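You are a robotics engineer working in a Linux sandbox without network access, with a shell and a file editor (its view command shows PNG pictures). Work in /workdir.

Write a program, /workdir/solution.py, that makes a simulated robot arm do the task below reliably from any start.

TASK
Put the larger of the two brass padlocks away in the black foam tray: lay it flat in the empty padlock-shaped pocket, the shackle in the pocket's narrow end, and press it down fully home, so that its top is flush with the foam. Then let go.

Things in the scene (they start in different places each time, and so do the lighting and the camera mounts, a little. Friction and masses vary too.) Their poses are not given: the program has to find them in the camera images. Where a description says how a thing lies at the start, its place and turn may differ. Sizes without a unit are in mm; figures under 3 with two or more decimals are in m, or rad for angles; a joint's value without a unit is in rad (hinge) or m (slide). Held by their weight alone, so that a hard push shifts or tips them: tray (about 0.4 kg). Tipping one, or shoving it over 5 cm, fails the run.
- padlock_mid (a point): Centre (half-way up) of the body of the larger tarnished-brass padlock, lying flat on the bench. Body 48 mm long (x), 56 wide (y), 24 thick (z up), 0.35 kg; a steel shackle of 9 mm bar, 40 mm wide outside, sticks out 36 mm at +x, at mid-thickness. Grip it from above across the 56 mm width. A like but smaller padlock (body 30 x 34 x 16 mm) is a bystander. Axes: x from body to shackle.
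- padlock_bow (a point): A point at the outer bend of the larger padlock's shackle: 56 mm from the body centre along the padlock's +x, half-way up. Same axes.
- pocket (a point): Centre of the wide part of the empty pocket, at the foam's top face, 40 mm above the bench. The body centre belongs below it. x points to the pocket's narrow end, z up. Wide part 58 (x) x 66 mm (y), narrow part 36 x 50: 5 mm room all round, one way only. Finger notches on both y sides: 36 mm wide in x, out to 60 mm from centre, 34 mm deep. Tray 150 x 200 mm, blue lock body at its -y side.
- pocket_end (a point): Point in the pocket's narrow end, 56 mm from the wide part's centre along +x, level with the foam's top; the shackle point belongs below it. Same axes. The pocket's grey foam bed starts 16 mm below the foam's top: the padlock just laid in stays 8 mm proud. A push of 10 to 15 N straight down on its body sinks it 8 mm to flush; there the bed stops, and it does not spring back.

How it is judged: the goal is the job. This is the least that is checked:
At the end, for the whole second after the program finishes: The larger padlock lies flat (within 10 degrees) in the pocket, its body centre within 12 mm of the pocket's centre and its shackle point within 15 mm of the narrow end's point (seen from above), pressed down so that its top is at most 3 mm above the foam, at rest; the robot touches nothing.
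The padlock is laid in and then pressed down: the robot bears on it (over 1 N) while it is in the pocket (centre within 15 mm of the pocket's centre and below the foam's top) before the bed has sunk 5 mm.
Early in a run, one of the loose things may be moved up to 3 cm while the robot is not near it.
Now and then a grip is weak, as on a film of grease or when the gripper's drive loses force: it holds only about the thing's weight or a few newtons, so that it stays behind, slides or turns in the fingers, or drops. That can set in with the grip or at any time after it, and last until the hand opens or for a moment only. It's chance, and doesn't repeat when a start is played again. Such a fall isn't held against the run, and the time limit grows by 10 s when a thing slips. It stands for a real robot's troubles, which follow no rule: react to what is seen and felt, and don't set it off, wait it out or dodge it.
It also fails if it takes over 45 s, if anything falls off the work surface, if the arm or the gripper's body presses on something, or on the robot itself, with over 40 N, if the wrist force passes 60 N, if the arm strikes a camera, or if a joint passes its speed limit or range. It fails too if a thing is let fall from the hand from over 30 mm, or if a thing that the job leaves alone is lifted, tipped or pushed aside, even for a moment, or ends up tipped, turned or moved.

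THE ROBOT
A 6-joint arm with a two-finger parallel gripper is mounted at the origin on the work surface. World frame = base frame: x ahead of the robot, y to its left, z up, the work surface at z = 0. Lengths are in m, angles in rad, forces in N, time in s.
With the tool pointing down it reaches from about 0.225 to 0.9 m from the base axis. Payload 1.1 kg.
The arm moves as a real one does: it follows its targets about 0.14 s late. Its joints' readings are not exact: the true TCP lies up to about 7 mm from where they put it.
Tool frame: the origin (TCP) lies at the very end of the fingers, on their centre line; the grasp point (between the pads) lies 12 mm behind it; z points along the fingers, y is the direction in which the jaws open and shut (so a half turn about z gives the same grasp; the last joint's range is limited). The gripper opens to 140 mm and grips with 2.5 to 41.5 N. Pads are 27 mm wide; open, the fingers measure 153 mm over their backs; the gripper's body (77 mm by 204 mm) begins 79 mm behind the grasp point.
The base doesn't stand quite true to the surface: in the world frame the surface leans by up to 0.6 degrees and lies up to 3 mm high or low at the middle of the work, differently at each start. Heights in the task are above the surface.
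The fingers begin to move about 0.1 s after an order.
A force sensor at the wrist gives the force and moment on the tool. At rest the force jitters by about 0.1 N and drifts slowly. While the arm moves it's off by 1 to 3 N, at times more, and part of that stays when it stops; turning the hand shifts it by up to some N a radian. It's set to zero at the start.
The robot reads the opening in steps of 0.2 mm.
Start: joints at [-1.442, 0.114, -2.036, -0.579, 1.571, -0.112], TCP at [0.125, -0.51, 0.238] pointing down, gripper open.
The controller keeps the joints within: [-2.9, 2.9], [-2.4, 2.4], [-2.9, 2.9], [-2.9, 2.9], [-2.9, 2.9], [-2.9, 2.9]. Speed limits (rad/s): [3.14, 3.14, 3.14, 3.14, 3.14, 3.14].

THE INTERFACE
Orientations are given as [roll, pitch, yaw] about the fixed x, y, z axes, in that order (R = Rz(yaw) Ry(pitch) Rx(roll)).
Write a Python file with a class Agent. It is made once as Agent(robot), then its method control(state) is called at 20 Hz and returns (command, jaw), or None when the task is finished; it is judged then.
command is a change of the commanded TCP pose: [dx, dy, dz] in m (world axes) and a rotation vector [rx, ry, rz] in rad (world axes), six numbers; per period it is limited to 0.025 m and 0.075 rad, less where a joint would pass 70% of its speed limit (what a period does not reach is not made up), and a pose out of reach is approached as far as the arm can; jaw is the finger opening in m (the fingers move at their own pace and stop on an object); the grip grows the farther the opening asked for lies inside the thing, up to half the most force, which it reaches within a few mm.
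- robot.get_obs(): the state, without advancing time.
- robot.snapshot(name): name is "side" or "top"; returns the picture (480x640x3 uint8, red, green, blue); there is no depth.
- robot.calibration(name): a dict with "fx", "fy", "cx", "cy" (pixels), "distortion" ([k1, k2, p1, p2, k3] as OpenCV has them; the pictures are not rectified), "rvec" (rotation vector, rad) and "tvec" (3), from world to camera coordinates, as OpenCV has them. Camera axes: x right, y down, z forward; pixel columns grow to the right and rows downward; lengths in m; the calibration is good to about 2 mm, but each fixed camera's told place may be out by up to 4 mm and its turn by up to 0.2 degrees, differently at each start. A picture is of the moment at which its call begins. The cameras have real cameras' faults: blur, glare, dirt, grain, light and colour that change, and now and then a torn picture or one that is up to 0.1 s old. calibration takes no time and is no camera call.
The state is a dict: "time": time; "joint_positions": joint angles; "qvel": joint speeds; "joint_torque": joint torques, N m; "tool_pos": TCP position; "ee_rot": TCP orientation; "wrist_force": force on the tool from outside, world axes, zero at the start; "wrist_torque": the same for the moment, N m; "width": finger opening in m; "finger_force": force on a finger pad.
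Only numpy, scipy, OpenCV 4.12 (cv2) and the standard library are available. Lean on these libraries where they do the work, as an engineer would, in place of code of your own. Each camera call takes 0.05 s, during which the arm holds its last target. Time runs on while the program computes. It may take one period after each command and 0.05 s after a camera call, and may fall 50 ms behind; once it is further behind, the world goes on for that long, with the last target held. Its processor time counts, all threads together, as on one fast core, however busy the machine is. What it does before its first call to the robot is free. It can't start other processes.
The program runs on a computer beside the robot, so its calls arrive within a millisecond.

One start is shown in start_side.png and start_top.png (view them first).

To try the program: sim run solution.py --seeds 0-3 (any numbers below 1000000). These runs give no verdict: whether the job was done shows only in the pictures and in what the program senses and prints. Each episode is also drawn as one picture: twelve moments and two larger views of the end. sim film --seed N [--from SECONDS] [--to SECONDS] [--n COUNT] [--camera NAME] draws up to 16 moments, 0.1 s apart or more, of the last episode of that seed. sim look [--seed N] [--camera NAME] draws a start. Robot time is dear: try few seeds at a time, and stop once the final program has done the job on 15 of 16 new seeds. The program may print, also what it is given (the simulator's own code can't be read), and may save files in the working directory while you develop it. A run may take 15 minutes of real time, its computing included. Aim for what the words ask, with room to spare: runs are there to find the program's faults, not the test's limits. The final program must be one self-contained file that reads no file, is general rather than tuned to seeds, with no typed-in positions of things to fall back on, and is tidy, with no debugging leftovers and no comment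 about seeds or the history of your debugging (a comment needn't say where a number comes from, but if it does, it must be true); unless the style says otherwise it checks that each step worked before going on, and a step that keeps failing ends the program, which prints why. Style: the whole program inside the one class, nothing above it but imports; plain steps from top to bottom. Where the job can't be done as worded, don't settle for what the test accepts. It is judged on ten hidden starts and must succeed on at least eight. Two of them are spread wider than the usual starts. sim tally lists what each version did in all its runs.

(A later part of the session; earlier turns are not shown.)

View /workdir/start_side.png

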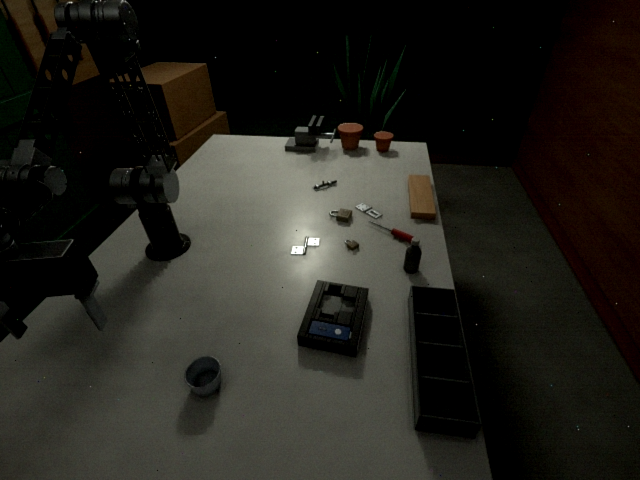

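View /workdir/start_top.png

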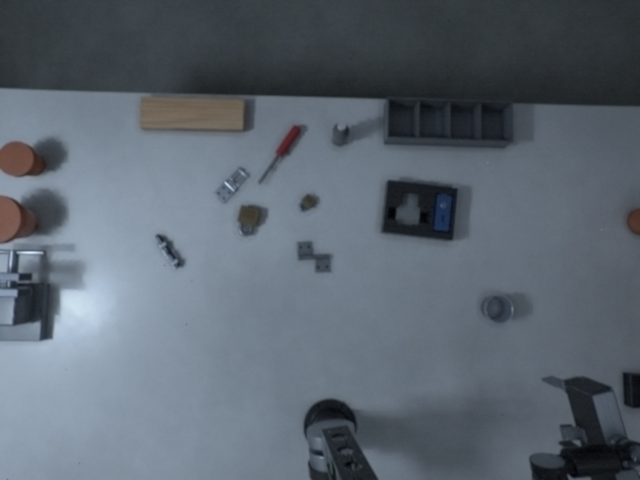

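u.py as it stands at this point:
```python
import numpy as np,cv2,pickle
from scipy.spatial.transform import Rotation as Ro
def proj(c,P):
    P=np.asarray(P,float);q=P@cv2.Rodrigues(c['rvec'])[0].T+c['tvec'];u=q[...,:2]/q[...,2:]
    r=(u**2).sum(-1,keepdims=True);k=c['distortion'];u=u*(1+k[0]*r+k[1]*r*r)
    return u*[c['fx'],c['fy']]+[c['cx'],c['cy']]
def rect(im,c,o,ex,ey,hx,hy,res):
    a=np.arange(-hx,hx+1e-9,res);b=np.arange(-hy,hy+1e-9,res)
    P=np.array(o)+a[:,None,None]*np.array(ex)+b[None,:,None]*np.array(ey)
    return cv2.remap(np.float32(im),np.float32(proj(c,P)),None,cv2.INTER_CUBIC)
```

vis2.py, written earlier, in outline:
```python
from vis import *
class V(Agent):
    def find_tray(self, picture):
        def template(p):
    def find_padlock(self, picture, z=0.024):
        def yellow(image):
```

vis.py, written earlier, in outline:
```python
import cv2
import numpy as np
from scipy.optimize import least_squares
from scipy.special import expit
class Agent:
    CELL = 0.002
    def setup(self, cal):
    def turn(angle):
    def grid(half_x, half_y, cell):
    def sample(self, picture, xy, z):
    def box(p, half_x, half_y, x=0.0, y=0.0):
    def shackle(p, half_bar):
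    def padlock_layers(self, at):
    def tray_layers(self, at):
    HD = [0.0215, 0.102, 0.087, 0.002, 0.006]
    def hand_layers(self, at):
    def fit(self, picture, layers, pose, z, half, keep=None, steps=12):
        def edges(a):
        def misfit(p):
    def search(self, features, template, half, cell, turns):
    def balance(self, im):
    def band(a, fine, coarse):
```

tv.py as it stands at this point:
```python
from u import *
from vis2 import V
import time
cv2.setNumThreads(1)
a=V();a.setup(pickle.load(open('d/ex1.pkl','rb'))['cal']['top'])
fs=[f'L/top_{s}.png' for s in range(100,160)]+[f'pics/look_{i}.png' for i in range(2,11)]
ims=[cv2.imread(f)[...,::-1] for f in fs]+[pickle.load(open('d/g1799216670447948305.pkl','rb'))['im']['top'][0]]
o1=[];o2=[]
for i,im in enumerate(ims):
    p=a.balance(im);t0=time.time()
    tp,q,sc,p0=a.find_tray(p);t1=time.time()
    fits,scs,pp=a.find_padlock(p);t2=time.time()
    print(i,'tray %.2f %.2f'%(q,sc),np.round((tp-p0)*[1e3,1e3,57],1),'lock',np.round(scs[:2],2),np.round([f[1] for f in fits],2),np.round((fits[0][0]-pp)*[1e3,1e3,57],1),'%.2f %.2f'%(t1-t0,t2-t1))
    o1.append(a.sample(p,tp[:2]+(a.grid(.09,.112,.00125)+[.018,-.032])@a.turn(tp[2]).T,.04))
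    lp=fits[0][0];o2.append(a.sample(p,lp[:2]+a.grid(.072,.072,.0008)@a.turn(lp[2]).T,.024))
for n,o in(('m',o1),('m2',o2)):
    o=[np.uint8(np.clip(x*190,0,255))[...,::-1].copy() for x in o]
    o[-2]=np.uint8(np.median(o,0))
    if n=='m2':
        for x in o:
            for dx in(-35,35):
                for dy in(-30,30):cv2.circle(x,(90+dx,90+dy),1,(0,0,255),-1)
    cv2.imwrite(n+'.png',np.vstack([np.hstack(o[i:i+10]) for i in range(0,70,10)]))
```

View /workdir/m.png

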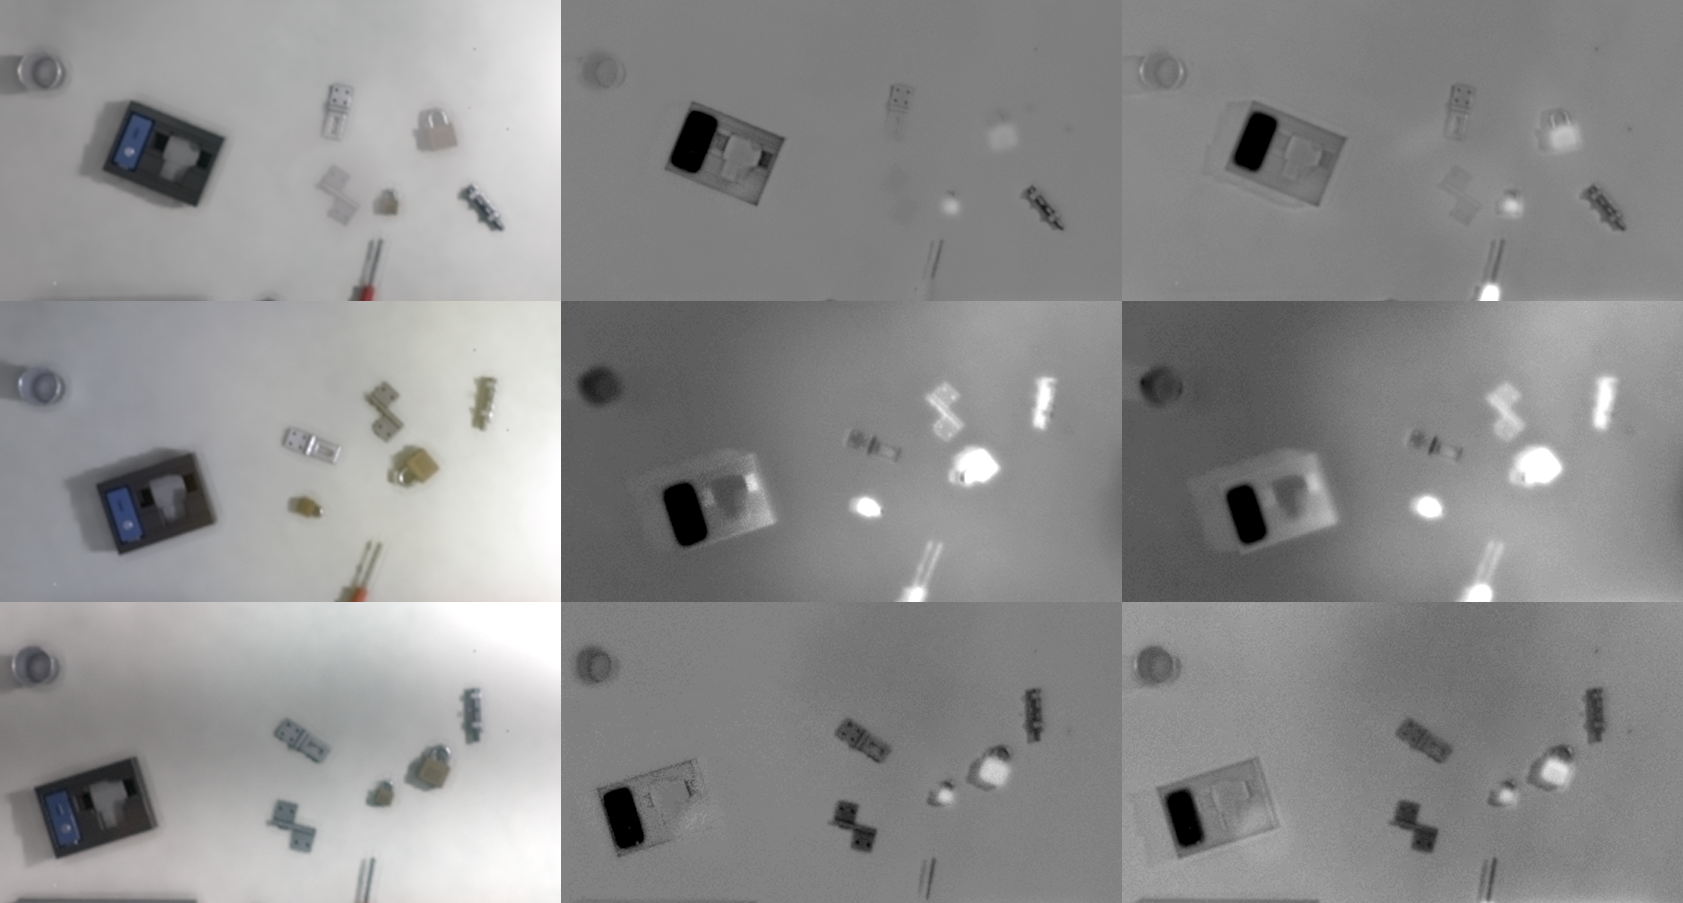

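```bash
cd /workdir; cat > q.py <<'E'
from u import *
from vis2 import V
a=V();a.setup(pickle.load(open('d/ex1.pkl','rb'))['cal']['top'])
ims=[np.mean(pickle.load(open('d/g1799216670447948305.pkl','rb'))['im']['top'],0)]+[cv2.imread(f'L/top_{s}.png')[...,::-1] for s in(103,129,140,116)]
o=[]
for im in ims:
  row=[]
  for g in (1,1.6,2.2):
    r=a.sample(np.float32(im/255)**g,[.5,0]+a.grid(.25,.5,.002),.024)
    b=a.band(r,1.5,4).reshape(-1,3);L=b.mean(1);m=abs(L)>np.percentile(abs(L),90)
    w=np.median(b[m]/L[m,None],0);r=r/w;r/=np.median(r)
    y=(r[...,0]*.6+r[...,1]*.4-r[...,2]);y=y-cv2.GaussianBlur(y,(0,0),20)
    row.append(128+y*700)
  o.append(np.hstack(row))
cv2.imwrite('m.png',np.uint8(np.clip(np.vstack(o),0,255)))
E
python3 q.py
```

View /workdir/m.png

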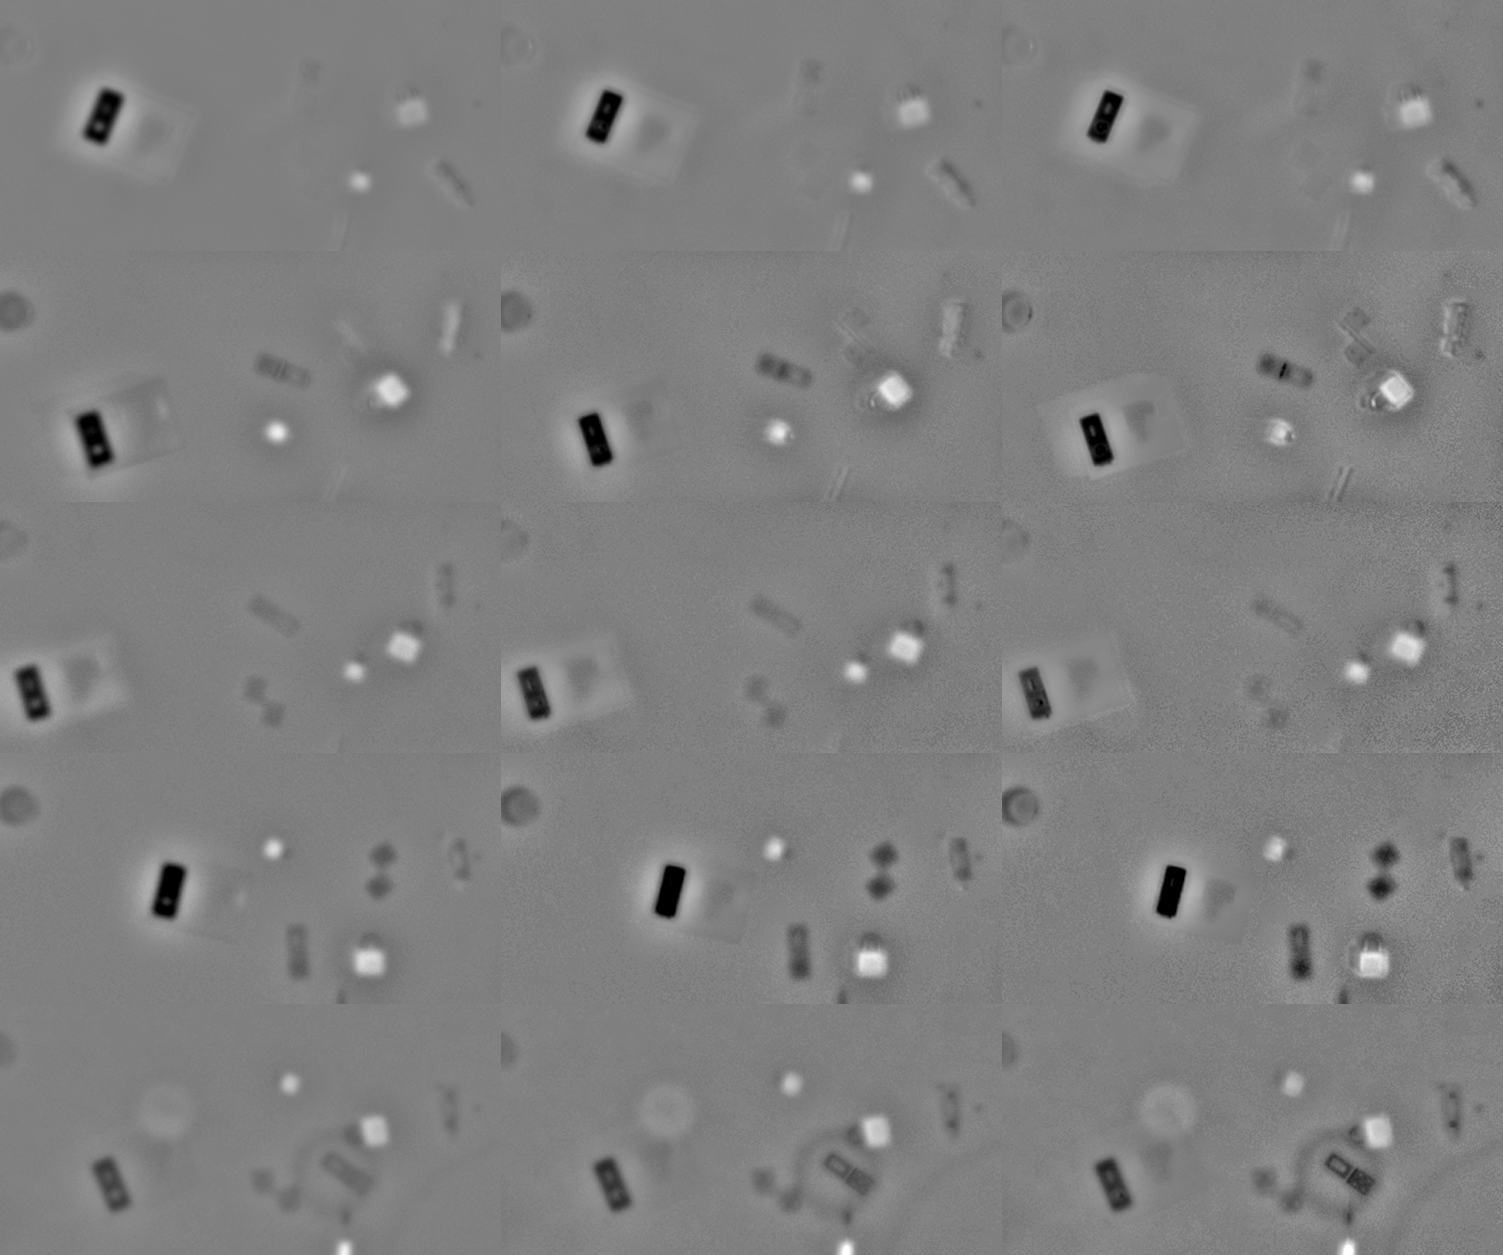

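```bash
cd /workdir; cat > vis2.py <<'E'
from vis import *
class V(Agent):
    def balance(self, im):
        im = np.float32(im)
        bench = self.sample(im, [0.5, 0] + self.grid(0.25, 0.5, 0.004), 0)
        detail = self.band(bench, 0.8, 2).reshape(-1, 3)
        grey = detail.mean(1)
        strong = abs(grey) > np.percentile(abs(grey), 90)
        im = im / np.median(detail[strong] / grey[strong, None], axis=0) / np.median(bench)
        return cv2.transform(im, np.array([[0.3, 0.5, 0.2], [0.6, 0.4, -1.0]]))

    @staticmethod
    def box(p, half_x, half_y, x=0.0, y=0.0, blur=0.0016):
        return expit((half_x - abs(p[..., 0] - x)) / blur) * expit((half_y - abs(p[..., 1] - y)) / blur)

    def fit(self, picture, layers, pose, z, half, keep=None):
        xy = pose[:2] + self.grid(*half, self.CELL) @ self.turn(pose[2]).T
        slope = (xy - self.lens[:2]) / (z - self.lens[2])
        used = np.ones(xy.shape[:2], bool) if keep is None else keep(xy)
        used = used[2:, 2:]
        def edges(a):
            return np.concatenate([(a[2:, 1:-1] - a[:-2, 1:-1])[used], (a[1:-1, 2:] - a[1:-1, :-2])[used]])
        seen = edges(self.sample(picture, xy, z))
        def misfit(p):
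            drawn = edges(np.dstack(layers(lambda dz: (xy + slope * dz - p[:2]) @ self.turn(p[2]))))
            shades = np.linalg.solve(drawn.T @ drawn + 1e-4 * np.eye(drawn.shape[1]), drawn.T @ seen)
            return drawn @ shades - seen
        found = least_squares(misfit, pose, x_scale=[0.001, 0.001, 0.02], method="lm", max_nfev=48, ftol=1e-4)
        return found.x, 1 - 2 * found.cost / (seen ** 2).sum()

    def body_layers(self, at):
        return [0.7 * self.box(at(0), 0.024, 0.028, blur=0.0025) + 0.3 * self.box(at(-0.024), 0.024, 0.028, blur=0.0025)]

    def find_padlock(self, picture, z=0.024):
        grey, brass = cv2.split(picture)
        xy = [0.5, 0] + self.grid(0.3, 0.56, 0.004)
        yellow = cv2.GaussianBlur(self.sample(brass, xy, z), (0, 0), 1)
        blobs = cv2.erode(yellow, cv2.getStructuringElement(cv2.MORPH_ELLIPSE, (9, 9))) - cv2.morphologyEx(yellow, cv2.MORPH_OPEN, cv2.getStructuringElement(cv2.MORPH_ELLIPSE, (19, 19)))
        blobs = cv2.GaussianBlur(blobs, (0, 0), 1)
        res = []
        for _ in range(3):
            _, peak, _, (col, row) = cv2.minMaxLoc(blobs)
            cv2.circle(blobs, (col, row), 14, -1, -1)
            pose, q = max((self.fit(brass, self.body_layers, np.r_[xy[row, col], yaw], z, (0.046, 0.046)) for yaw in np.arange(3)*np.pi/3), key=lambda f: f[1])
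            res.append((q, peak, pose))
        return res
E
cat > tv.py <<'E'
from u import *
from vis2 import V
import time
cv2.setNumThreads(1)
a=V();a.setup(pickle.load(open('d/ex1.pkl','rb'))['cal']['top'])
fs=[f'L/top_{s}.png' for s in range(100,300)]+[f'pics/look_{i}.png' for i in range(2,11)]
ims=[cv2.imread(f)[...,::-1] for f in fs]+[pickle.load(open('d/g1799216670447948305.pkl','rb'))['im']['top'][0]]
R=[];t0=time.time()
for i,im in enumerate(ims):
    p=a.balance(im);r=a.find_padlock(p);R.append(r)
    if r[0][0]<.75 or r[0][0]<max(r[1][0],r[2][0])+.1 or r[1][1]>.5*r[0][1]: print(i,[(round(x[0],2),round(x[1],3),np.round(x[2][:2],2)) for x in r])
print((time.time()-t0)/210,min(r[0][1] for r in R))
pickle.dump((ims,R),open('d/R.pkl','wb'))
E
OMP_NUM_THREADS=1 python3 tv.py
```

```text
1 [(np.float64(0.81), 0.098, array([0.55, 0.3 ])), (np.float64(0.21), 0.063, array([0.8, 0.2])), (np.float64(0.22), 0.034, array([0.41, 0.06]))]
3 [(np.float64(0.73), 0.095, array([0.53, 0.28])), (np.float64(0.29), 0.069, array([0.81, 0.15])), (np.float64(0.26), 0.047, array([0.61, 0.05]))]
4 [(np.float64(0.78), 0.091, array([0.48, 0.18])), (np.float64(0.22), 0.052, array([0.8 , 0.17])), (np.float64(0.21), 0.034, array([0.59, 0.22]))]
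5 [(np.float64(0.78), 0.078, array([0.43, 0.11])), (np.float64(0.24), 0.048, array([0.81, 0.15])), (np.float64(0.19), 0.023, array([0.59, 0.26]))]
8 [(np.float64(0.73), 0.091, array([ 0.54, -0.  ])), (np.float64(0.21), 0.031, array([0.64, 0.22])), (np.float64(0.26), 0.029, array([0.83, 0.19]))]
13 [(np.float64(0.78), 0.107, array([0.57, 0.19])), (np.float64(0.24), 0.059, array([0.81, 0.21])), (np.float64(0.25), 0.037, array([0.6 , 0.02]))]
14 [(np.float64(0.78), 0.096, array([0.54, 0.31])), (np.float64(0.21), 0.051, array([0.8 , 0.15])), (np.float64(0.18), 0.032, array([0.43, 0.08]))]
15 [(np.float64(0.72), 0.098, array([ 0.47, -0.  ])), (np.float64(0.23), 0.058, array([0.81, 0.14])), (np.float64(0.23), 0.022, array([0.6 , 0.26]))]
16 [(np.float64(0.77), 0.068, array([0.5 , 0.25])), (np.float64(0.28), 0.047, array([0.79, 0.19])), (np.float64(0.26), 0.037, array([0.76, 0.19]))]
18 [(np.float64(0.81), 0.075, array([0.52, 0.35])), (np.float64(0.24), 0.065, array([0.8, 0.2])), (np.float64(0.2), 0.021, array([0.48, 0.21]))]
21 [(np.float64(0.78), 0.111, array([0.61, 0.12])), (np.float64(0.23), 0.061, array([0.8 , 0.17])), (np.float64(0.19), 0.032, array([0.48, 0.21]))]
23 [(np.float64(0.73), 0.105, array([0.52, 0.18])), (np.float64(0.25), 0.071, array([0.78, 0.17])), (np.float64(0.2), 0.037, array([0.59, 0.05]))]
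25 [(np.float64(0.73), 0.069, array([0.5 , 0.04])), (np.float64(0.16), 0.019, array([0.4 , 0.26])), (np.float64(0.24), 0.008, array([0.83, 0.13]))]
27 [(np.float64(0.73), 0.085, array([0.65, 0.05])), (np.float64(0.23), 0.052, array([0.8 , 0.14])), (np.float64(0.2), 0.028, array([0.43, 0.22]))]
28 [(np.float64(0.76), 0.101, array([0.42, 0.28])), (np.float64(0.24), 0.064, array([0.81, 0.21])), (np.float64(0.21), 0.038, array([0.62, 0.24]))]
29 [(np.float64(0.72), 0.082, array([0.54, 0.31])), (np.float64(0.24), 0.032, array([0.6, 0.2])), (np.float64(0.17), 0.022, array([ 0.64, -0.3 ]))]
30 [(np.float64(0.81), 0.113, array([0.64, 0.23])), (np.float64(0.25), 0.074, array([0.8 , 0.13])), (np.float64(0.27), 0.047, array([0.59, 0.06]))]
33 [(np.float64(0.78), 0.114, array([0.6 , 0.18])), (np.float64(0.23), 0.057, array([0.8 , 0.18])), (np.float64(0.23), 0.035, array([0.4 , 0.27]))]
34 [(np.float64(0.72), 0.105, array([0.62, 0.29])), (np.float64(0.22), 0.04, array([0.44, 0.08])), (np.float64(0.2), 0.017, array([ 0.52, -0.18]))]
35 [(np.float64(0.8), 0.099, array([0.38, 0.28])), (np.float64(0.25), 0.063, array([0.81, 0.19])), (np.float64(0.23), 0.038, array([0.63, 0.04]))]
38 [(np.float64(0.8), 0.12, array([0.59, 0.25])), (np.float64(0.22), 0.075, array([0.8 , 0.17])), (np.float64(0.21), 0.045, array([0.63, 0.09]))]
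39 [(np.float64(0.81), 0.09, array([0.54, 0.18])), (np.float64(0.16), 0.048, array([0.79, 0.23])), (np.float64(0.17), 0.027, array([0.58, 0.3 ]))]
45 [(np.float64(0.77), 0.103, array([ 0.55, -0.01])), (np.float64(0.24), 0.055, array([0.8 , 0.18])), (np.float64(0.2), 0.034, array([0.43, 0.09]))]
46 [(np.float64(0.78), 0.08, array([0.54, 0.12])), (np.float64(0.23), 0.054, array([0.8, 0.2])), (np.float64(0.09), 0.033, array([ 0.37, -0.56]))]
48 [(np.float64(0.74), 0.106, array([0.57, 0.07])), (np.float64(0.2), 0.04, array([0.42, 0.23])), (np.float64(0.03), 0.015, array([ 0.37, -0.57]))]
50 [(np.float64(0.68), 0.063, array([0.58, 0.32])), (np.float64(0.1), 0.014, array([0.49, 0.38])), (np.float64(0.16), 0.012, array([0.48, 0.26]))]
53 [(np.float64(0.74), 0.088, array([0.53, 0.01])), (np.float64(0.17), 0.02, array([0.64, 0.23])), (np.float64(0.06), 0.007, array([0.43, 0.19]))]
56 [(np.float64(0.75), 0.092, array([0.33, 0.3 ])), (np.float64(0.22), 0.063, array([0.81, 0.19])), (np.float64(0.21), 0.024, array([0.57, 0.28]))]
57 [(np.float64(0.82), 0.097, array([0.7 , 0.09])), (np.float64(0.23), 0.06, array([0.8 , 0.17])), (np.float64(0.19), 0.03, array([0.62, 0.21]))]
59 [(np.float64(0.8), 0.106, array([0.49, 0.04])), (np.float64(0.25), 0.06, array([0.8 , 0.13])), (np.float64(0.2), 0.035, array([0.59, 0.27]))]
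61 [(np.float64(0.76), 0.114, array([0.57, 0.04])), (np.float64(0.21), 0.064, array([0.81, 0.2 ])), (np.float64(0.25), 0.046, array([0.45, 0.25]))]
62 [(np.float64(0.76), 0.112, array([ 0.64, -0.01])), (np.float64(0.22), 0.06, array([0.81, 0.18])), (np.float64(0.24), 0.045, array([0.41, 0.04]))]
63 [(np.float64(0.76), 0.105, array([0.44, 0.06])), (np.float64(0.23), 0.071, array([0.8 , 0.21])), (np.float64(0.42), 0.044, array([0.82, 0.54]))]
64 [(np.float64(0.74), 0.101, array([0.54, 0.18])), (np.float64(0.21), 0.035, array([0.45, 0.25])), (np.float64(0.12), 0.018, array([ 0.45, -0.16]))]
66 [(np.float64(0.68), 0.075, array([0.52, 0.23])), (np.float64(0.19), 0.03, array([0.44, 0.26])), (np.float64(0.25), 0.025, array([0.82, 0.15]))]
67 [(np.float64(0.81), 0.094, array([0.66, 0.19])), (np.float64(0.25), 0.059, array([0.81, 0.2 ])), (np.float64(0.2), 0.029, array([0.56, 0.12]))]
69 [(np.float64(0.73), 0.113, array([0.53, 0.14])), (np.float64(0.23), 0.06, array([0.81, 0.23])), (np.float64(0.2), 0.043, array([0.44, 0.22]))]
70 [(np.float64(0.71), 0.071, array([0.52, 0.1 ])), (np.float64(0.26), 0.047, array([0.81, 0.14])), (np.float64(0.22), 0.03, array([0.4 , 0.05]))]
71 [(np.float64(0.76), 0.086, array([0.52, 0.14])), (np.float64(0.2), 0.045, array([0.8 , 0.13])), (np.float64(0.22), 0.034, array([0.63, 0.24]))]
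75 [(np.float64(0.83), 0.094, array([0.58, 0.15])), (np.float64(0.27), 0.053, array([0.79, 0.23])), (np.float64(0.24), 0.034, array([0.76, 0.25]))]
77 [(np.float64(0.63), 0.05, array([0.49, 0.16])), (np.float64(0.19), 0.023, array([0.46, 0.04])), (np.float64(0.2), 0.012, array([ 0.42, -0.43]))]
78 [(np.float64(0.76), 0.107, array([0.46, 0.12])), (np.float64(0.25), 0.058, array([0.81, 0.19])), (np.float64(0.21), 0.031, array([0.61, 0.22]))]
79 [(np.float64(0.78), 0.082, array([0.48, 0.33])), (np.float64(0.22), 0.043, array([0.8 , 0.17])), (np.float64(0.23), 0.034, array([0.47, 0.21]))]
85 [(np.float64(0.75), 0.082, array([0.57, 0.33])), (np.float64(0.27), 0.058, array([0.82, 0.19])), (np.float64(0.21), 0.033, array([0.5 , 0.09]))]
86 [(np.float64(0.75), 0.09, array([0.53, 0.2 ])), (np.float64(0.25), 0.04, array([0.41, 0.23])), (np.float64(0.14), 0.016, array([ 0.45, -0.16]))]
87 [(np.float64(0.69), 0.072, array([0.42, 0.18])), (np.float64(0.23), 0.056, array([0.8 , 0.21])), (np.float64(0.23), 0.041, array([0.6 , 0.06]))]
91 [(np.float64(0.75), 0.083, array([0.49, 0.06])), (np.float64(0.21), 0.055, array([0.8 , 0.19])), (np.float64(0.24), 0.028, array([0.45, 0.24]))]
93 [(np.float64(0.76), 0.108, array([0.44, 0.08])), (np.float64(0.2), 0.057, array([0.8 , 0.21])), (np.float64(0.27), 0.043, array([0.62, 0.06]))]
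96 [(np.float64(0.76), 0.116, array([0.47, 0.11])), (np.float64(0.4), 0.097, array([0.82, 0.52])), (np.float64(0.2), 0.07, array([0.82, 0.49]))]
98 [(np.float64(0.69), 0.078, array([0.46, 0.1 ])), (np.float64(0.22), 0.034, array([0.63, 0.24])), (np.float64(0.24), 0.034, array([ 0.54, -0.23]))]
100 [(np.float64(0.74), 0.107, array([0.51, 0.27])), (np.float64(0.2), 0.043, array([0.59, 0.23])), (np.float64(0.18), 0.019, array([ 0.59, -0.18]))]
101 [(np.float64(0.82), 0.115, array([0.58, 0.11])), (np.float64(0.24), 0.07, array([0.8 , 0.17])), (np.float64(0.21), 0.034, array([0.4 , 0.22]))]
104 [(np.float64(0.76), 0.076, array([0.45, 0.25])), (np.float64(0.24), 0.054, array([0.81, 0.19])), (np.float64(0.21), 0.039, array([0.45, 0.06]))]
107 [(np.float64(0.79), 0.104, array([0.4, 0.2])), (np.float64(0.22), 0.055, array([0.81, 0.13])), (np.float64(0.25), 0.043, array([0.63, 0.2 ]))]
110 [(np.float64(0.77), 0.116, array([0.54, 0.16])), (np.float64(0.23), 0.066, array([0.8 , 0.21])), (np.float64(0.19), 0.04, array([0.67, 0.1 ]))]
111 [(np.float64(0.72), 0.075, array([0.65, 0.06])), (np.float64(0.33), 0.045, array([ 0.49, -0.15])), (np.float64(0.19), 0.015, array([ 0.49, -0.25]))]
112 [(np.float64(0.83), 0.122, array([0.62, 0.21])), (np.float64(0.27), 0.063, array([0.81, 0.11])), (np.float64(0.23), 0.042, array([0.49, 0.23]))]
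113 [(np.float64(0.69), 0.048, array([0.64, 0.12])), (np.float64(0.04), 0.016, array([ 0.33, -0.56])), (np.float64(0.19), 0.013, array([0.83, 0.22]))]
117 [(np.float64(0.79), 0.093, array([0.57, 0.29])), (np.float64(0.25), 0.056, array([0.81, 0.17])), (np.float64(0.25), 0.04, array([0.64, 0.02]))]
118 [(np.float64(0.77), 0.1, array([0.56, 0.03])), (np.float64(0.24), 0.06, array([0.8 , 0.15])), (np.float64(0.27), 0.032, array([ 0.59, -0.23]))]
120 [(np.float64(0.73), 0.124, array([0.45, 0.09])), (np.float64(0.2), 0.042, array([0.63, 0.26])), (np.float64(0.03), 0.008, array([ 0.79, -0.09]))]
122 [(np.float64(0.69), 0.066, array([0.52, 0.14])), (np.float64(0.19), 0.024, array([0.65, 0.21])), (np.float64(0.19), 0.014, array([ 0.46, -0.25]))]
124 [(np.float64(0.82), 0.109, array([0.68, 0.12])), (np.float64(0.21), 0.06, array([0.81, 0.22])), (np.float64(0.24), 0.036, array([0.41, 0.22]))]
130 [(np.float64(0.79), 0.099, array([0.42, 0.2 ])), (np.float64(0.22), 0.055, array([0.8 , 0.11])), (np.float64(0.19), 0.03, array([0.57, 0.24]))]
131 [(np.float64(0.79), 0.088, array([0.32, 0.31])), (np.float64(0.25), 0.05, array([0.81, 0.17])), (np.float64(0.25), 0.041, array([0.47, 0.06]))]
132 [(np.float64(0.72), 0.12, array([0.49, 0.22])), (np.float64(0.3), 0.072, array([0.78, 0.19])), (np.float64(0.27), 0.056, array([0.76, 0.21]))]
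133 [(np.float64(0.78), 0.107, array([0.67, 0.04])), (np.float64(0.23), 0.068, array([0.81, 0.16])), (np.float64(0.29), 0.043, array([0.61, 0.24]))]
134 [(np.float64(0.78), 0.11, array([ 0.52, -0.01])), (np.float64(0.23), 0.06, array([0.81, 0.21])), (np.float64(0.2), 0.033, array([0.44, 0.24]))]
135 [(np.float64(0.8), 0.097, array([0.53, 0.17])), (np.float64(0.23), 0.053, array([0.8 , 0.16])), (np.float64(0.22), 0.036, array([0.61, 0.22]))]
138 [(np.float64(0.72), 0.079, array([0.7 , 0.12])), (np.float64(0.19), 0.021, array([0.47, 0.08])), (np.float64(0.1), 0.017, array([0.56, 0.21]))]
141 [(np.float64(0.68), 0.081, array([0.54, 0.14])), (np.float64(0.23), 0.054, array([0.8 , 0.21])), (np.float64(0.3), 0.047, array([0.63, 0.08]))]
145 [(np.float64(0.73), 0.064, array([0.65, 0.09])), (np.float64(0.23), 0.032, array([0.45, 0.23])), (np.float64(0.21), 0.009, array([ 0.41, -0.42]))]
146 [(np.float64(0.73), 0.107, array([0.48, 0.21])), (np.float64(0.26), 0.043, array([0.82, 0.2 ])), (np.float64(0.18), 0.034, array([0.41, 0.29]))]
147 [(np.float64(0.78), 0.069, array([0.41, 0.36])), (np.float64(0.27), 0.041, array([0.61, 0.09])), (np.float64(0.24), 0.023, array([0.81, 0.2 ]))]
149 [(np.float64(0.77), 0.088, array([0.53, 0.07])), (np.float64(0.4), 0.047, array([0.82, 0.52])), (np.float64(0.19), 0.031, array([0.82, 0.49]))]
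150 [(np.float64(0.8), 0.093, array([0.47, 0.36])), (np.float64(0.25), 0.065, array([0.81, 0.21])), (np.float64(0.22), 0.035, array([0.6 , 0.07]))]
151 [(np.float64(0.21), 0.055, array([0.8 , 0.15])), (np.float64(0.51), 0.027, array([0.59, 0.08])), (np.float64(0.16), 0.017, array([0.59, 0.19]))]
155 [(np.float64(0.76), 0.095, array([0.53, 0.02])), (np.float64(0.22), 0.054, array([0.81, 0.19])), (np.float64(0.23), 0.035, array([0.4 , 0.21]))]
156 [(np.float64(0.79), 0.127, array([0.55, 0.2 ])), (np.float64(0.22), 0.079, array([0.8 , 0.19])), (np.float64(0.28), 0.053, array([0.46, 0.27]))]
157 [(np.float64(0.77), 0.118, array([ 0.65, -0.  ])), (np.float64(0.28), 0.061, array([0.82, 0.14])), (np.float64(0.23), 0.047, array([0.47, 0.24]))]
158 [(np.float64(0.75), 0.053, array([0.5 , 0.18])), (np.float64(0.2), 0.028, array([0.8 , 0.17])), (np.float64(0.15), 0.011, array([0.63, 0.07]))]
159 [(np.float64(0.75), 0.098, array([0.44, 0.07])), (np.float64(0.21), 0.054, array([0.8 , 0.19])), (np.float64(0.19), 0.029, array([0.61, 0.24]))]
162 [(np.float64(0.75), 0.081, array([0.5, 0.3])), (np.float64(0.21), 0.072, array([0.8 , 0.15])), (np.float64(0.18), 0.027, array([0.43, 0.04]))]
163 [(np.float64(0.78), 0.111, array([0.56, 0.12])), (np.float64(0.22), 0.058, array([0.81, 0.25])), (np.float64(0.23), 0.044, array([0.63, 0.23]))]
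164 [(np.float64(0.69), 0.067, array([0.51, 0.32])), (np.float64(0.19), 0.028, array([0.62, 0.09])), (np.float64(0.29), 0.02, array([0.83, 0.14]))]
165 [(np.float64(0.79), 0.097, array([0.58, 0.21])), (np.float64(0.23), 0.057, array([0.81, 0.2 ])), (np.float64(0.23), 0.03, array([0.44, 0.07]))]
166 [(np.float64(0.78), 0.105, array([ 0.45, -0.  ])), (np.float64(0.21), 0.063, array([0.8, 0.2])), (np.float64(0.22), 0.037, array([0.57, 0.06]))]
167 [(np.float64(0.7), 0.064, array([0.58, 0.14])), (np.float64(0.19), 0.017, array([0.46, 0.21])), (np.float64(0.23), 0.013, array([ 0.55, -0.13]))]
168 [(np.float64(0.76), 0.058, array([0.53, 0.21])), (np.float64(0.2), 0.047, array([0.8, 0.2])), (np.float64(0.22), 0.028, array([0.6 , 0.07]))]
170 [(np.float64(0.77), 0.096, array([0.59, 0.18])), (np.float64(0.25), 0.053, array([0.81, 0.17])), (np.float64(0.18), 0.033, array([0.42, 0.21]))]
174 [(np.float64(0.65), 0.071, array([0.53, 0.3 ])), (np.float64(0.21), 0.032, array([0.45, 0.03])), (np.float64(0.2), 0.029, array([ 0.53, -0.17]))]
175 [(np.float64(0.79), 0.107, array([ 0.46, -0.03])), (np.float64(0.21), 0.066, array([0.8 , 0.19])), (np.float64(0.24), 0.047, array([0.58, 0.06]))]
178 [(np.float64(0.75), 0.113, array([0.51, 0.1 ])), (np.float64(0.25), 0.063, array([0.8 , 0.16])), (np.float64(0.29), 0.044, array([0.45, 0.25]))]
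179 [(np.float64(0.8), 0.102, array([0.49, 0.31])), (np.float64(0.27), 0.069, array([0.79, 0.14])), (np.float64(0.25), 0.06, array([0.76, 0.15]))]
180 [(np.float64(0.78), 0.126, array([0.46, 0.14])), (np.float64(0.27), 0.066, array([0.81, 0.12])), (np.float64(0.26), 0.049, array([0.6 , 0.08]))]
182 [(np.float64(0.83), 0.108, array([0.58, 0.39])), (np.float64(0.26), 0.07, array([0.81, 0.21])), (np.float64(0.23), 0.042, array([0.65, 0.04]))]
183 [(np.float64(0.77), 0.091, array([0.51, 0.35])), (np.float64(0.21), 0.052, array([0.8 , 0.24])), (np.float64(0.15), 0.019, array([0.41, 0.27]))]
184 [(np.float64(0.76), 0.099, array([0.53, 0.05])), (np.float64(0.25), 0.058, array([0.81, 0.17])), (np.float64(0.21), 0.033, array([0.61, 0.26]))]
185 [(np.float64(0.25), 0.06, array([0.81, 0.17])), (np.float64(0.6), 0.039, array([0.53, 0.25])), (np.float64(0.2), 0.028, array([0.38, 0.26]))]
187 [(np.float64(0.78), 0.09, array([0.53, 0.16])), (np.float64(0.23), 0.057, array([0.81, 0.14])), (np.float64(0.21), 0.024, array([0.46, 0.05]))]
189 [(np.float64(0.75), 0.097, array([0.47, 0.18])), (np.float64(0.28), 0.035, array([0.64, 0.21])), (np.float64(0.19), 0.008, array([ 0.68, -0.3 ]))]
191 [(np.float64(0.75), 0.103, array([0.54, 0.21])), (np.float64(0.24), 0.055, array([0.81, 0.23])), (np.float64(0.17), 0.038, array([0.62, 0.21]))]
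194 [(np.float64(0.75), 0.124, array([0.7 , 0.11])), (np.float64(0.23), 0.078, array([0.8 , 0.17])), (np.float64(0.29), 0.056, array([0.44, 0.2 ]))]
195 [(np.float64(0.79), 0.113, array([0.58, 0.19])), (np.float64(0.26), 0.062, array([0.8 , 0.17])), (np.float64(0.27), 0.037, array([0.41, 0.08]))]
201 [(np.float64(0.78), 0.105, array([0.6 , 0.02])), (np.float64(0.4), 0.085, array([0.82, 0.54])), (np.float64(0.18), 0.066, array([0.81, 0.48]))]
202 [(np.float64(0.7), 0.101, array([0.55, 0.19])), (np.float64(0.27), 0.045, array([0.61, 0.09])), (np.float64(0.16), 0.026, array([ 0.51, -0.19]))]
203 [(np.float64(0.78), 0.104, array([0.55, 0.18])), (np.float64(0.23), 0.062, array([0.8 , 0.21])), (np.float64(0.24), 0.033, array([0.59, 0.27]))]
205 [(np.float64(0.77), 0.108, array([0.45, 0.27])), (np.float64(0.22), 0.072, array([0.81, 0.15])), (np.float64(0.2), 0.035, array([0.44, 0.05]))]
208 [(np.float64(0.78), 0.057, array([0.57, 0.14])), (np.float64(0.26), 0.039, array([0.82, 0.16])), (np.float64(0.24), 0.027, array([0.61, 0.02]))]
209 [(np.float64(0.26), 0.059, array([0.81, 0.17])), (np.float64(0.54), 0.036, array([0.47, 0.33])), (np.float64(0.22), 0.022, array([0.61, 0.21]))]
0.30039401281447636 0.047963697463274
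```

```bash
cd /workdir; cat >> vis2.py <<'E'

    def shackle_side(self, picture, pose, z):
        grey = np.ascontiguousarray(picture[..., 0])
        p = self.grid(0.07, 0.04, 0.002)
        ring = self.shackle(p, 0.003) * (p[..., 0] > 0.028)
        hole = self.box(p, 0.007, 0.005, 0.039)
        out = []
        for k in range(4):
            yaw = pose[2] + k * np.pi / 2
            best = []
            for d in (-0.12, 0, 0.12):
                xy = pose[:2] + p @ self.turn(yaw + d).T
                g = cv2.GaussianBlur(self.sample(grey, xy, z - 0.010), (0, 0), 0.8)
                disc = cv2.getStructuringElement(cv2.MORPH_ELLIPSE, (9, 9))
                top = cv2.morphologyEx(g, cv2.MORPH_TOPHAT, disc)
                black = cv2.morphologyEx(g, cv2.MORPH_BLACKHAT, cv2.getStructuringElement(cv2.MORPH_ELLIPSE, (13, 13)))
                w = lambda a, m: (a * m).sum() / m.sum()
                l, r = ring * (p[..., 1] > 0), ring * (p[..., 1] < 0)
                best.append([np.sqrt(w(top, l) * w(top, r)), w(black, hole), w(top, hole), w(black, ring)])
            out.append(max(best, key=lambda b: b[0] + 0.5 * b[1]))
        return np.array(out)
E
cat > tv2.py <<'E'
from u import *
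from vis2 import V
a=V();a.setup(pickle.load(open('d/ex1.pkl','rb'))['cal']['top'])
ims,R=pickle.load(open('d/R.pkl','rb'));o=[];F=[]
for i,(im,r) in enumerate(zip(ims,R)):
    p=a.balance(im);q,_,pose=max(r,key=lambda x:x[0])
    f=a.shackle_side(p,pose,.024);s=f[:,0]+.5*f[:,1]-f[:,2]*.5;k=s.argmax();F.append(np.roll(f,-k,0))
    ss=np.sort(s)
    if k%2 or ss[-2]>.5*ss[-1]:print(i,k,s.round(3))
    lp=pose+[0,0,k*np.pi/2]
    x=a.sample(np.float32(im),lp[:2]+a.grid(.066,.066,.0012)@a.turn(lp[2]).T,.024);x=x/np.median(x,axis=(0,1))
    x=np.uint8(np.clip(x*190,0,255))[...,::-1].copy()
    o.append(x)
m=np.uint8(np.median(o,0))
for i,x in enumerate(o):
    for dx in(-23,23):
        for dy in(-20,20):x[55+dy,55+dx]=(0,0,255)
    cv2.putText(x,str(i),(2,10),0,.35,(0,0,255))
o+=[m]*(221-len(o))
cv2.imwrite('m.png',np.vstack([np.hstack(o[i:i+17]) for i in range(0,221,17)]))
F=np.array(F);print(F.mean(0).round(3),F.std(0).round(3))
E
OMP_NUM_THREADS=1 python3 tv2.py
```

View /workdir/m.png

```text
18 0 [0.025 0.002 0.016 0.001]
89 2 [0.009 0.002 0.075 0.043]
104 0 [0.043 0.004 0.003 0.026]
140 2 [0.036 0.003 0.039 0.002]
[[0.039 0.162 0.013 0.073]
 [0.002 0.009 0.001 0.006]
 [0.002 0.004 0.001 0.005]
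 [0.002 0.009 0.001 0.006]] [[0.028 0.094 0.008 0.027]
 [0.004 0.015 0.004 0.007]
 [0.003 0.008 0.005 0.012]
 [0.005 0.014 0.004 0.007]]
```

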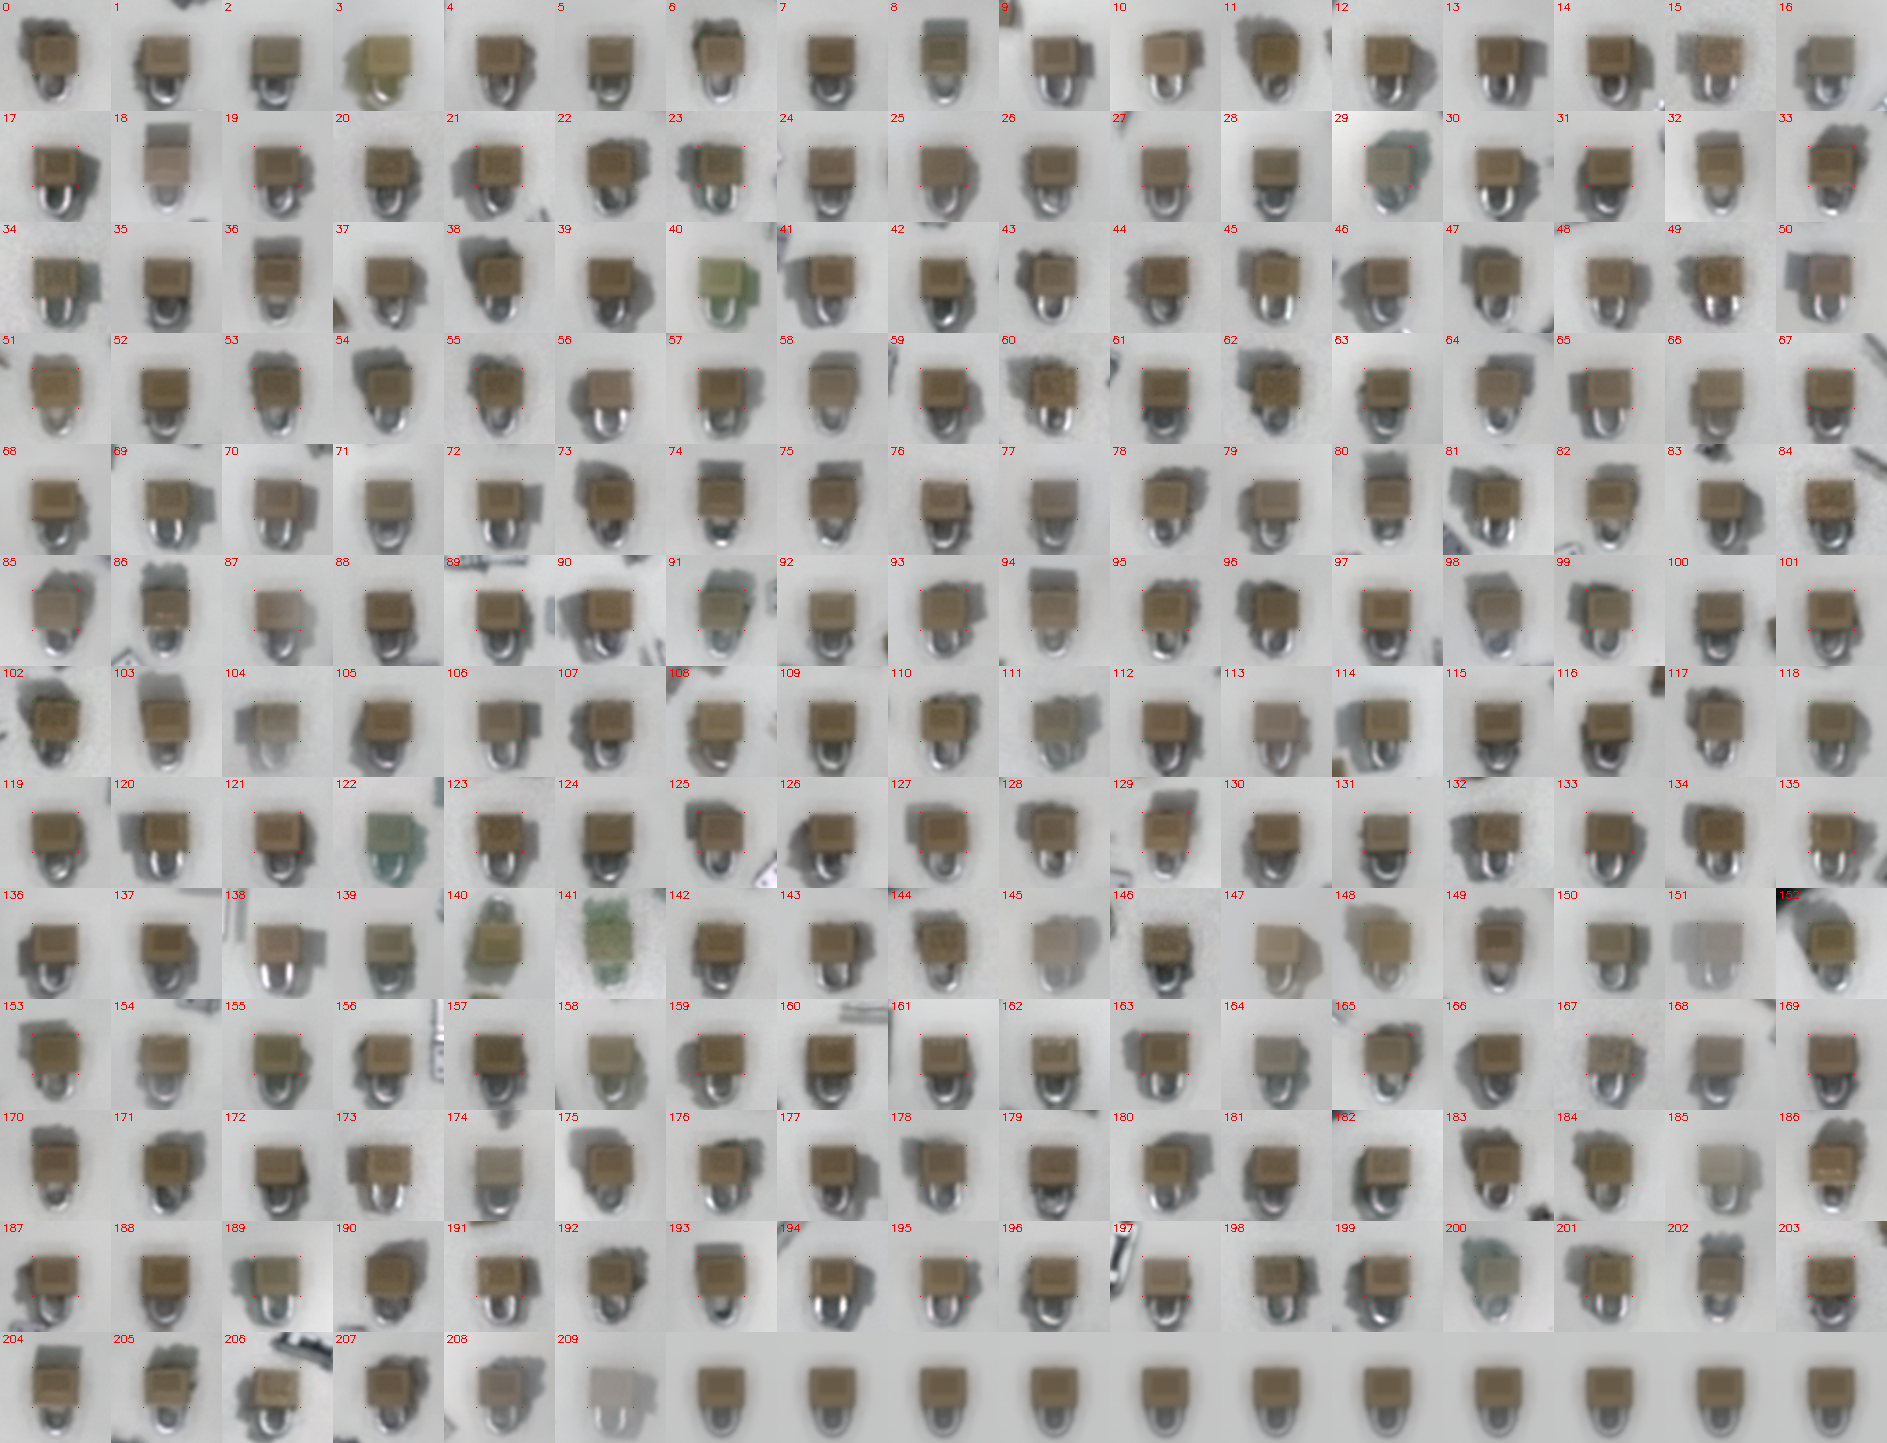

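```bash
cd /workdir; cat > tv3.py <<'E'
from u import *
from vis2 import V
a=V();a.setup(pickle.load(open('d/ex1.pkl','rb'))['cal']['top'])
ims,R=pickle.load(open('d/R.pkl','rb'));o=[];S=[];T=[]
p=a.grid(.07,.04,.002);m=a.box(p,.010,.018,.041)
for i,(im,r) in enumerate(zip(ims,R)):
    pic=a.balance(im);q,_,pose=max(r,key=lambda x:x[0])
    f=a.shackle_side(pic,pose,.024);s=f[:,0]+.5*f[:,1]-f[:,2]*.5;k=s.argmax()
    if i==140:k=0
    pose=pose+[0,0,k*np.pi/2];T.append(pose)
    row=[]
    for k in range(4):
        g=a.sample(pic,pose[:2]+p@a.turn(pose[2]+k*np.pi/2).T,.012)[...,0]
        g=cv2.GaussianBlur(g,(0,0),1)
        d=cv2.Sobel(g,-1,0,2) if 0 else cv2.Sobel(g,-1,2,0)
        l,rr=m*(p[...,1]>.004),m*(p[...,1]<-.004)
        row.append([(abs(d)*m).sum()/m.sum(),np.sqrt((abs(d)*l).sum()*(abs(d)*rr).sum())/l.sum(),(abs(cv2.Laplacian(g,-1,ksize=3))*m).sum()/m.sum()])
    S.append(row)
    o.append(a.sample(pic,pose[:2]+a.grid(.07,.05,.0005)@a.turn(pose[2]).T,.024))
S=np.array(S)
for j in range(3):
  for ks in([2],[1,2,3]):
    r=S[:,0,j]/S[:,ks,j].max(1);print(j,ks,np.argsort(r)[:5],np.sort(r)[:5].round(2))
M=np.median(o,0);x=np.arange(-140,141)*.5
g=M[:,85:116].mean(1)
for v in range(-34,36,2):print(v,g[140+2*v].round(3),end=';')
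pickle.dump(T,open('d/T.pkl','wb'))
E
OMP_NUM_THREADS=1 python3 tv3.py
cat > th.py <<'E'
from u import *
from vis2 import V
from scipy.special import expit
d=pickle.load(open('d/ex1.pkl','rb'));a=V();a.setup(d['cal']['top'])
def run(H,i):
    st,im=d['shots'][i];R=Ro.from_euler('xyz',st['ee_rot']).as_matrix();c=st['tool_pos']-R[:,2]*H
    g=np.ascontiguousarray(a.balance(np.mean(im['top'],0))[...,0])
    def keep(xy):
        p=(xy-c[:2])@a.turn(st['ee_rot'][2]);l=(xy-c[:2])@a.turn(st['joint_positions'][0])
        return (abs(p[...,1])>.055)&~((l[...,0]<0)&(abs(l[...,1])<.05))
    p0=np.r_[c[:2],st['ee_rot'][2]]
    p,q=a.fit(g,a.hand_layers,p0,c[2],(.044,.13),keep)
    return (p-p0)*[1e3,1e3,57.3],q
from scipy.optimize import minimize
def f(v,show=False):
    a.HD=np.array(v[1:])*1e-3;r=[run(v[0]*1e-3,i) for i in(5,6,7,8,9,10,11)]
    if show:
        for x in r:print(x[0].round(1),round(x[1],2))
    return -np.mean([x[1] for x in r])
v=[197,21.5,102,87,2,6];print(f(v,True))
r=minimize(f,v,method='Powell',options=dict(maxfev=250,xtol=.1));print(r.x,f(r.x,True))
E
OMP_NUM_THREADS=1 python3 th.py
```

```text
0 [2] [ 33  91 141 205 140] [1.36 1.44 1.57 1.85 2.  ]
0 [1, 2, 3] [ 33  91 141 104  62] [1.36 1.44 1.57 1.66 1.85]
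1 [2] [ 91 141  33 140 205] [1.45 1.91 1.95 2.11 2.17]
1 [1, 2, 3] [ 91 104 141  33 140] [1.45 1.86 1.91 1.95 2.11]
2 [2] [ 58  91  75   0 190] [1.28 1.37 1.4  1.41 1.41]
2 [1, 2, 3] [104 187 102 184  58] [0.87 1.21 1.23 1.27 1.28]
-34 [0.974 0.004];-32 [0.956 0.012];-30 [0.927 0.022];-28 [0.888 0.035];-26 [0.826 0.049];-24 [0.738 0.065];-22 [0.651 0.081];-20 [0.594 0.096];-18 [0.562 0.11 ];-16 [0.538 0.12 ];-14 [0.517 0.127];-12 [0.503 0.132];-10 [0.497 0.135];-8 [0.497 0.136];-6 [0.497 0.137];-4 [0.497 0.137];-2 [0.497 0.138];0 [0.496 0.141];2 [0.496 0.145];4 [0.497 0.149];6 [0.505 0.154];8 [0.525 0.157];10 [0.549 0.16 ];12 [0.564 0.16 ];14 [0.57  0.155];16 [0.569 0.148];18 [0.564 0.137];20 [0.55  0.121];22 [0.529 0.102];24 [0.5   0.082];26 [0.477 0.06 ];28 [0.47  0.041];30 [0.474 0.026];32 [0.484 0.013];34 [0.492 0.003];[-2.6  4.   1.1] 0.68
[-3.3  3.3  0.7] 0.57
[-4.6  3.7  0.3] 0.87
[0.2 0.4 4.5] 0.46
[0.5 0.7 1. ] 0.4
[-4.7  1.3  1.2] 0.44
[-0.1  1.5  1. ] 0.37
-0.5416868110861809
[-1.8  3.5  0.7] 0.66
[-3.3  4.2  0.7] 0.68
[-3.   4.5  0.3] 0.88
[3.5 4.1 1. ] 0.55
[0.8 7.5 0.7] 0.91
[0.6 7.7 0.6] 0.86
[0.4 7.7 0.6] 0.86
[195.7621031   20.97376563 100.3805359   64.37673925   0.9516965
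   5.72875047] -0.7720849820618924
```

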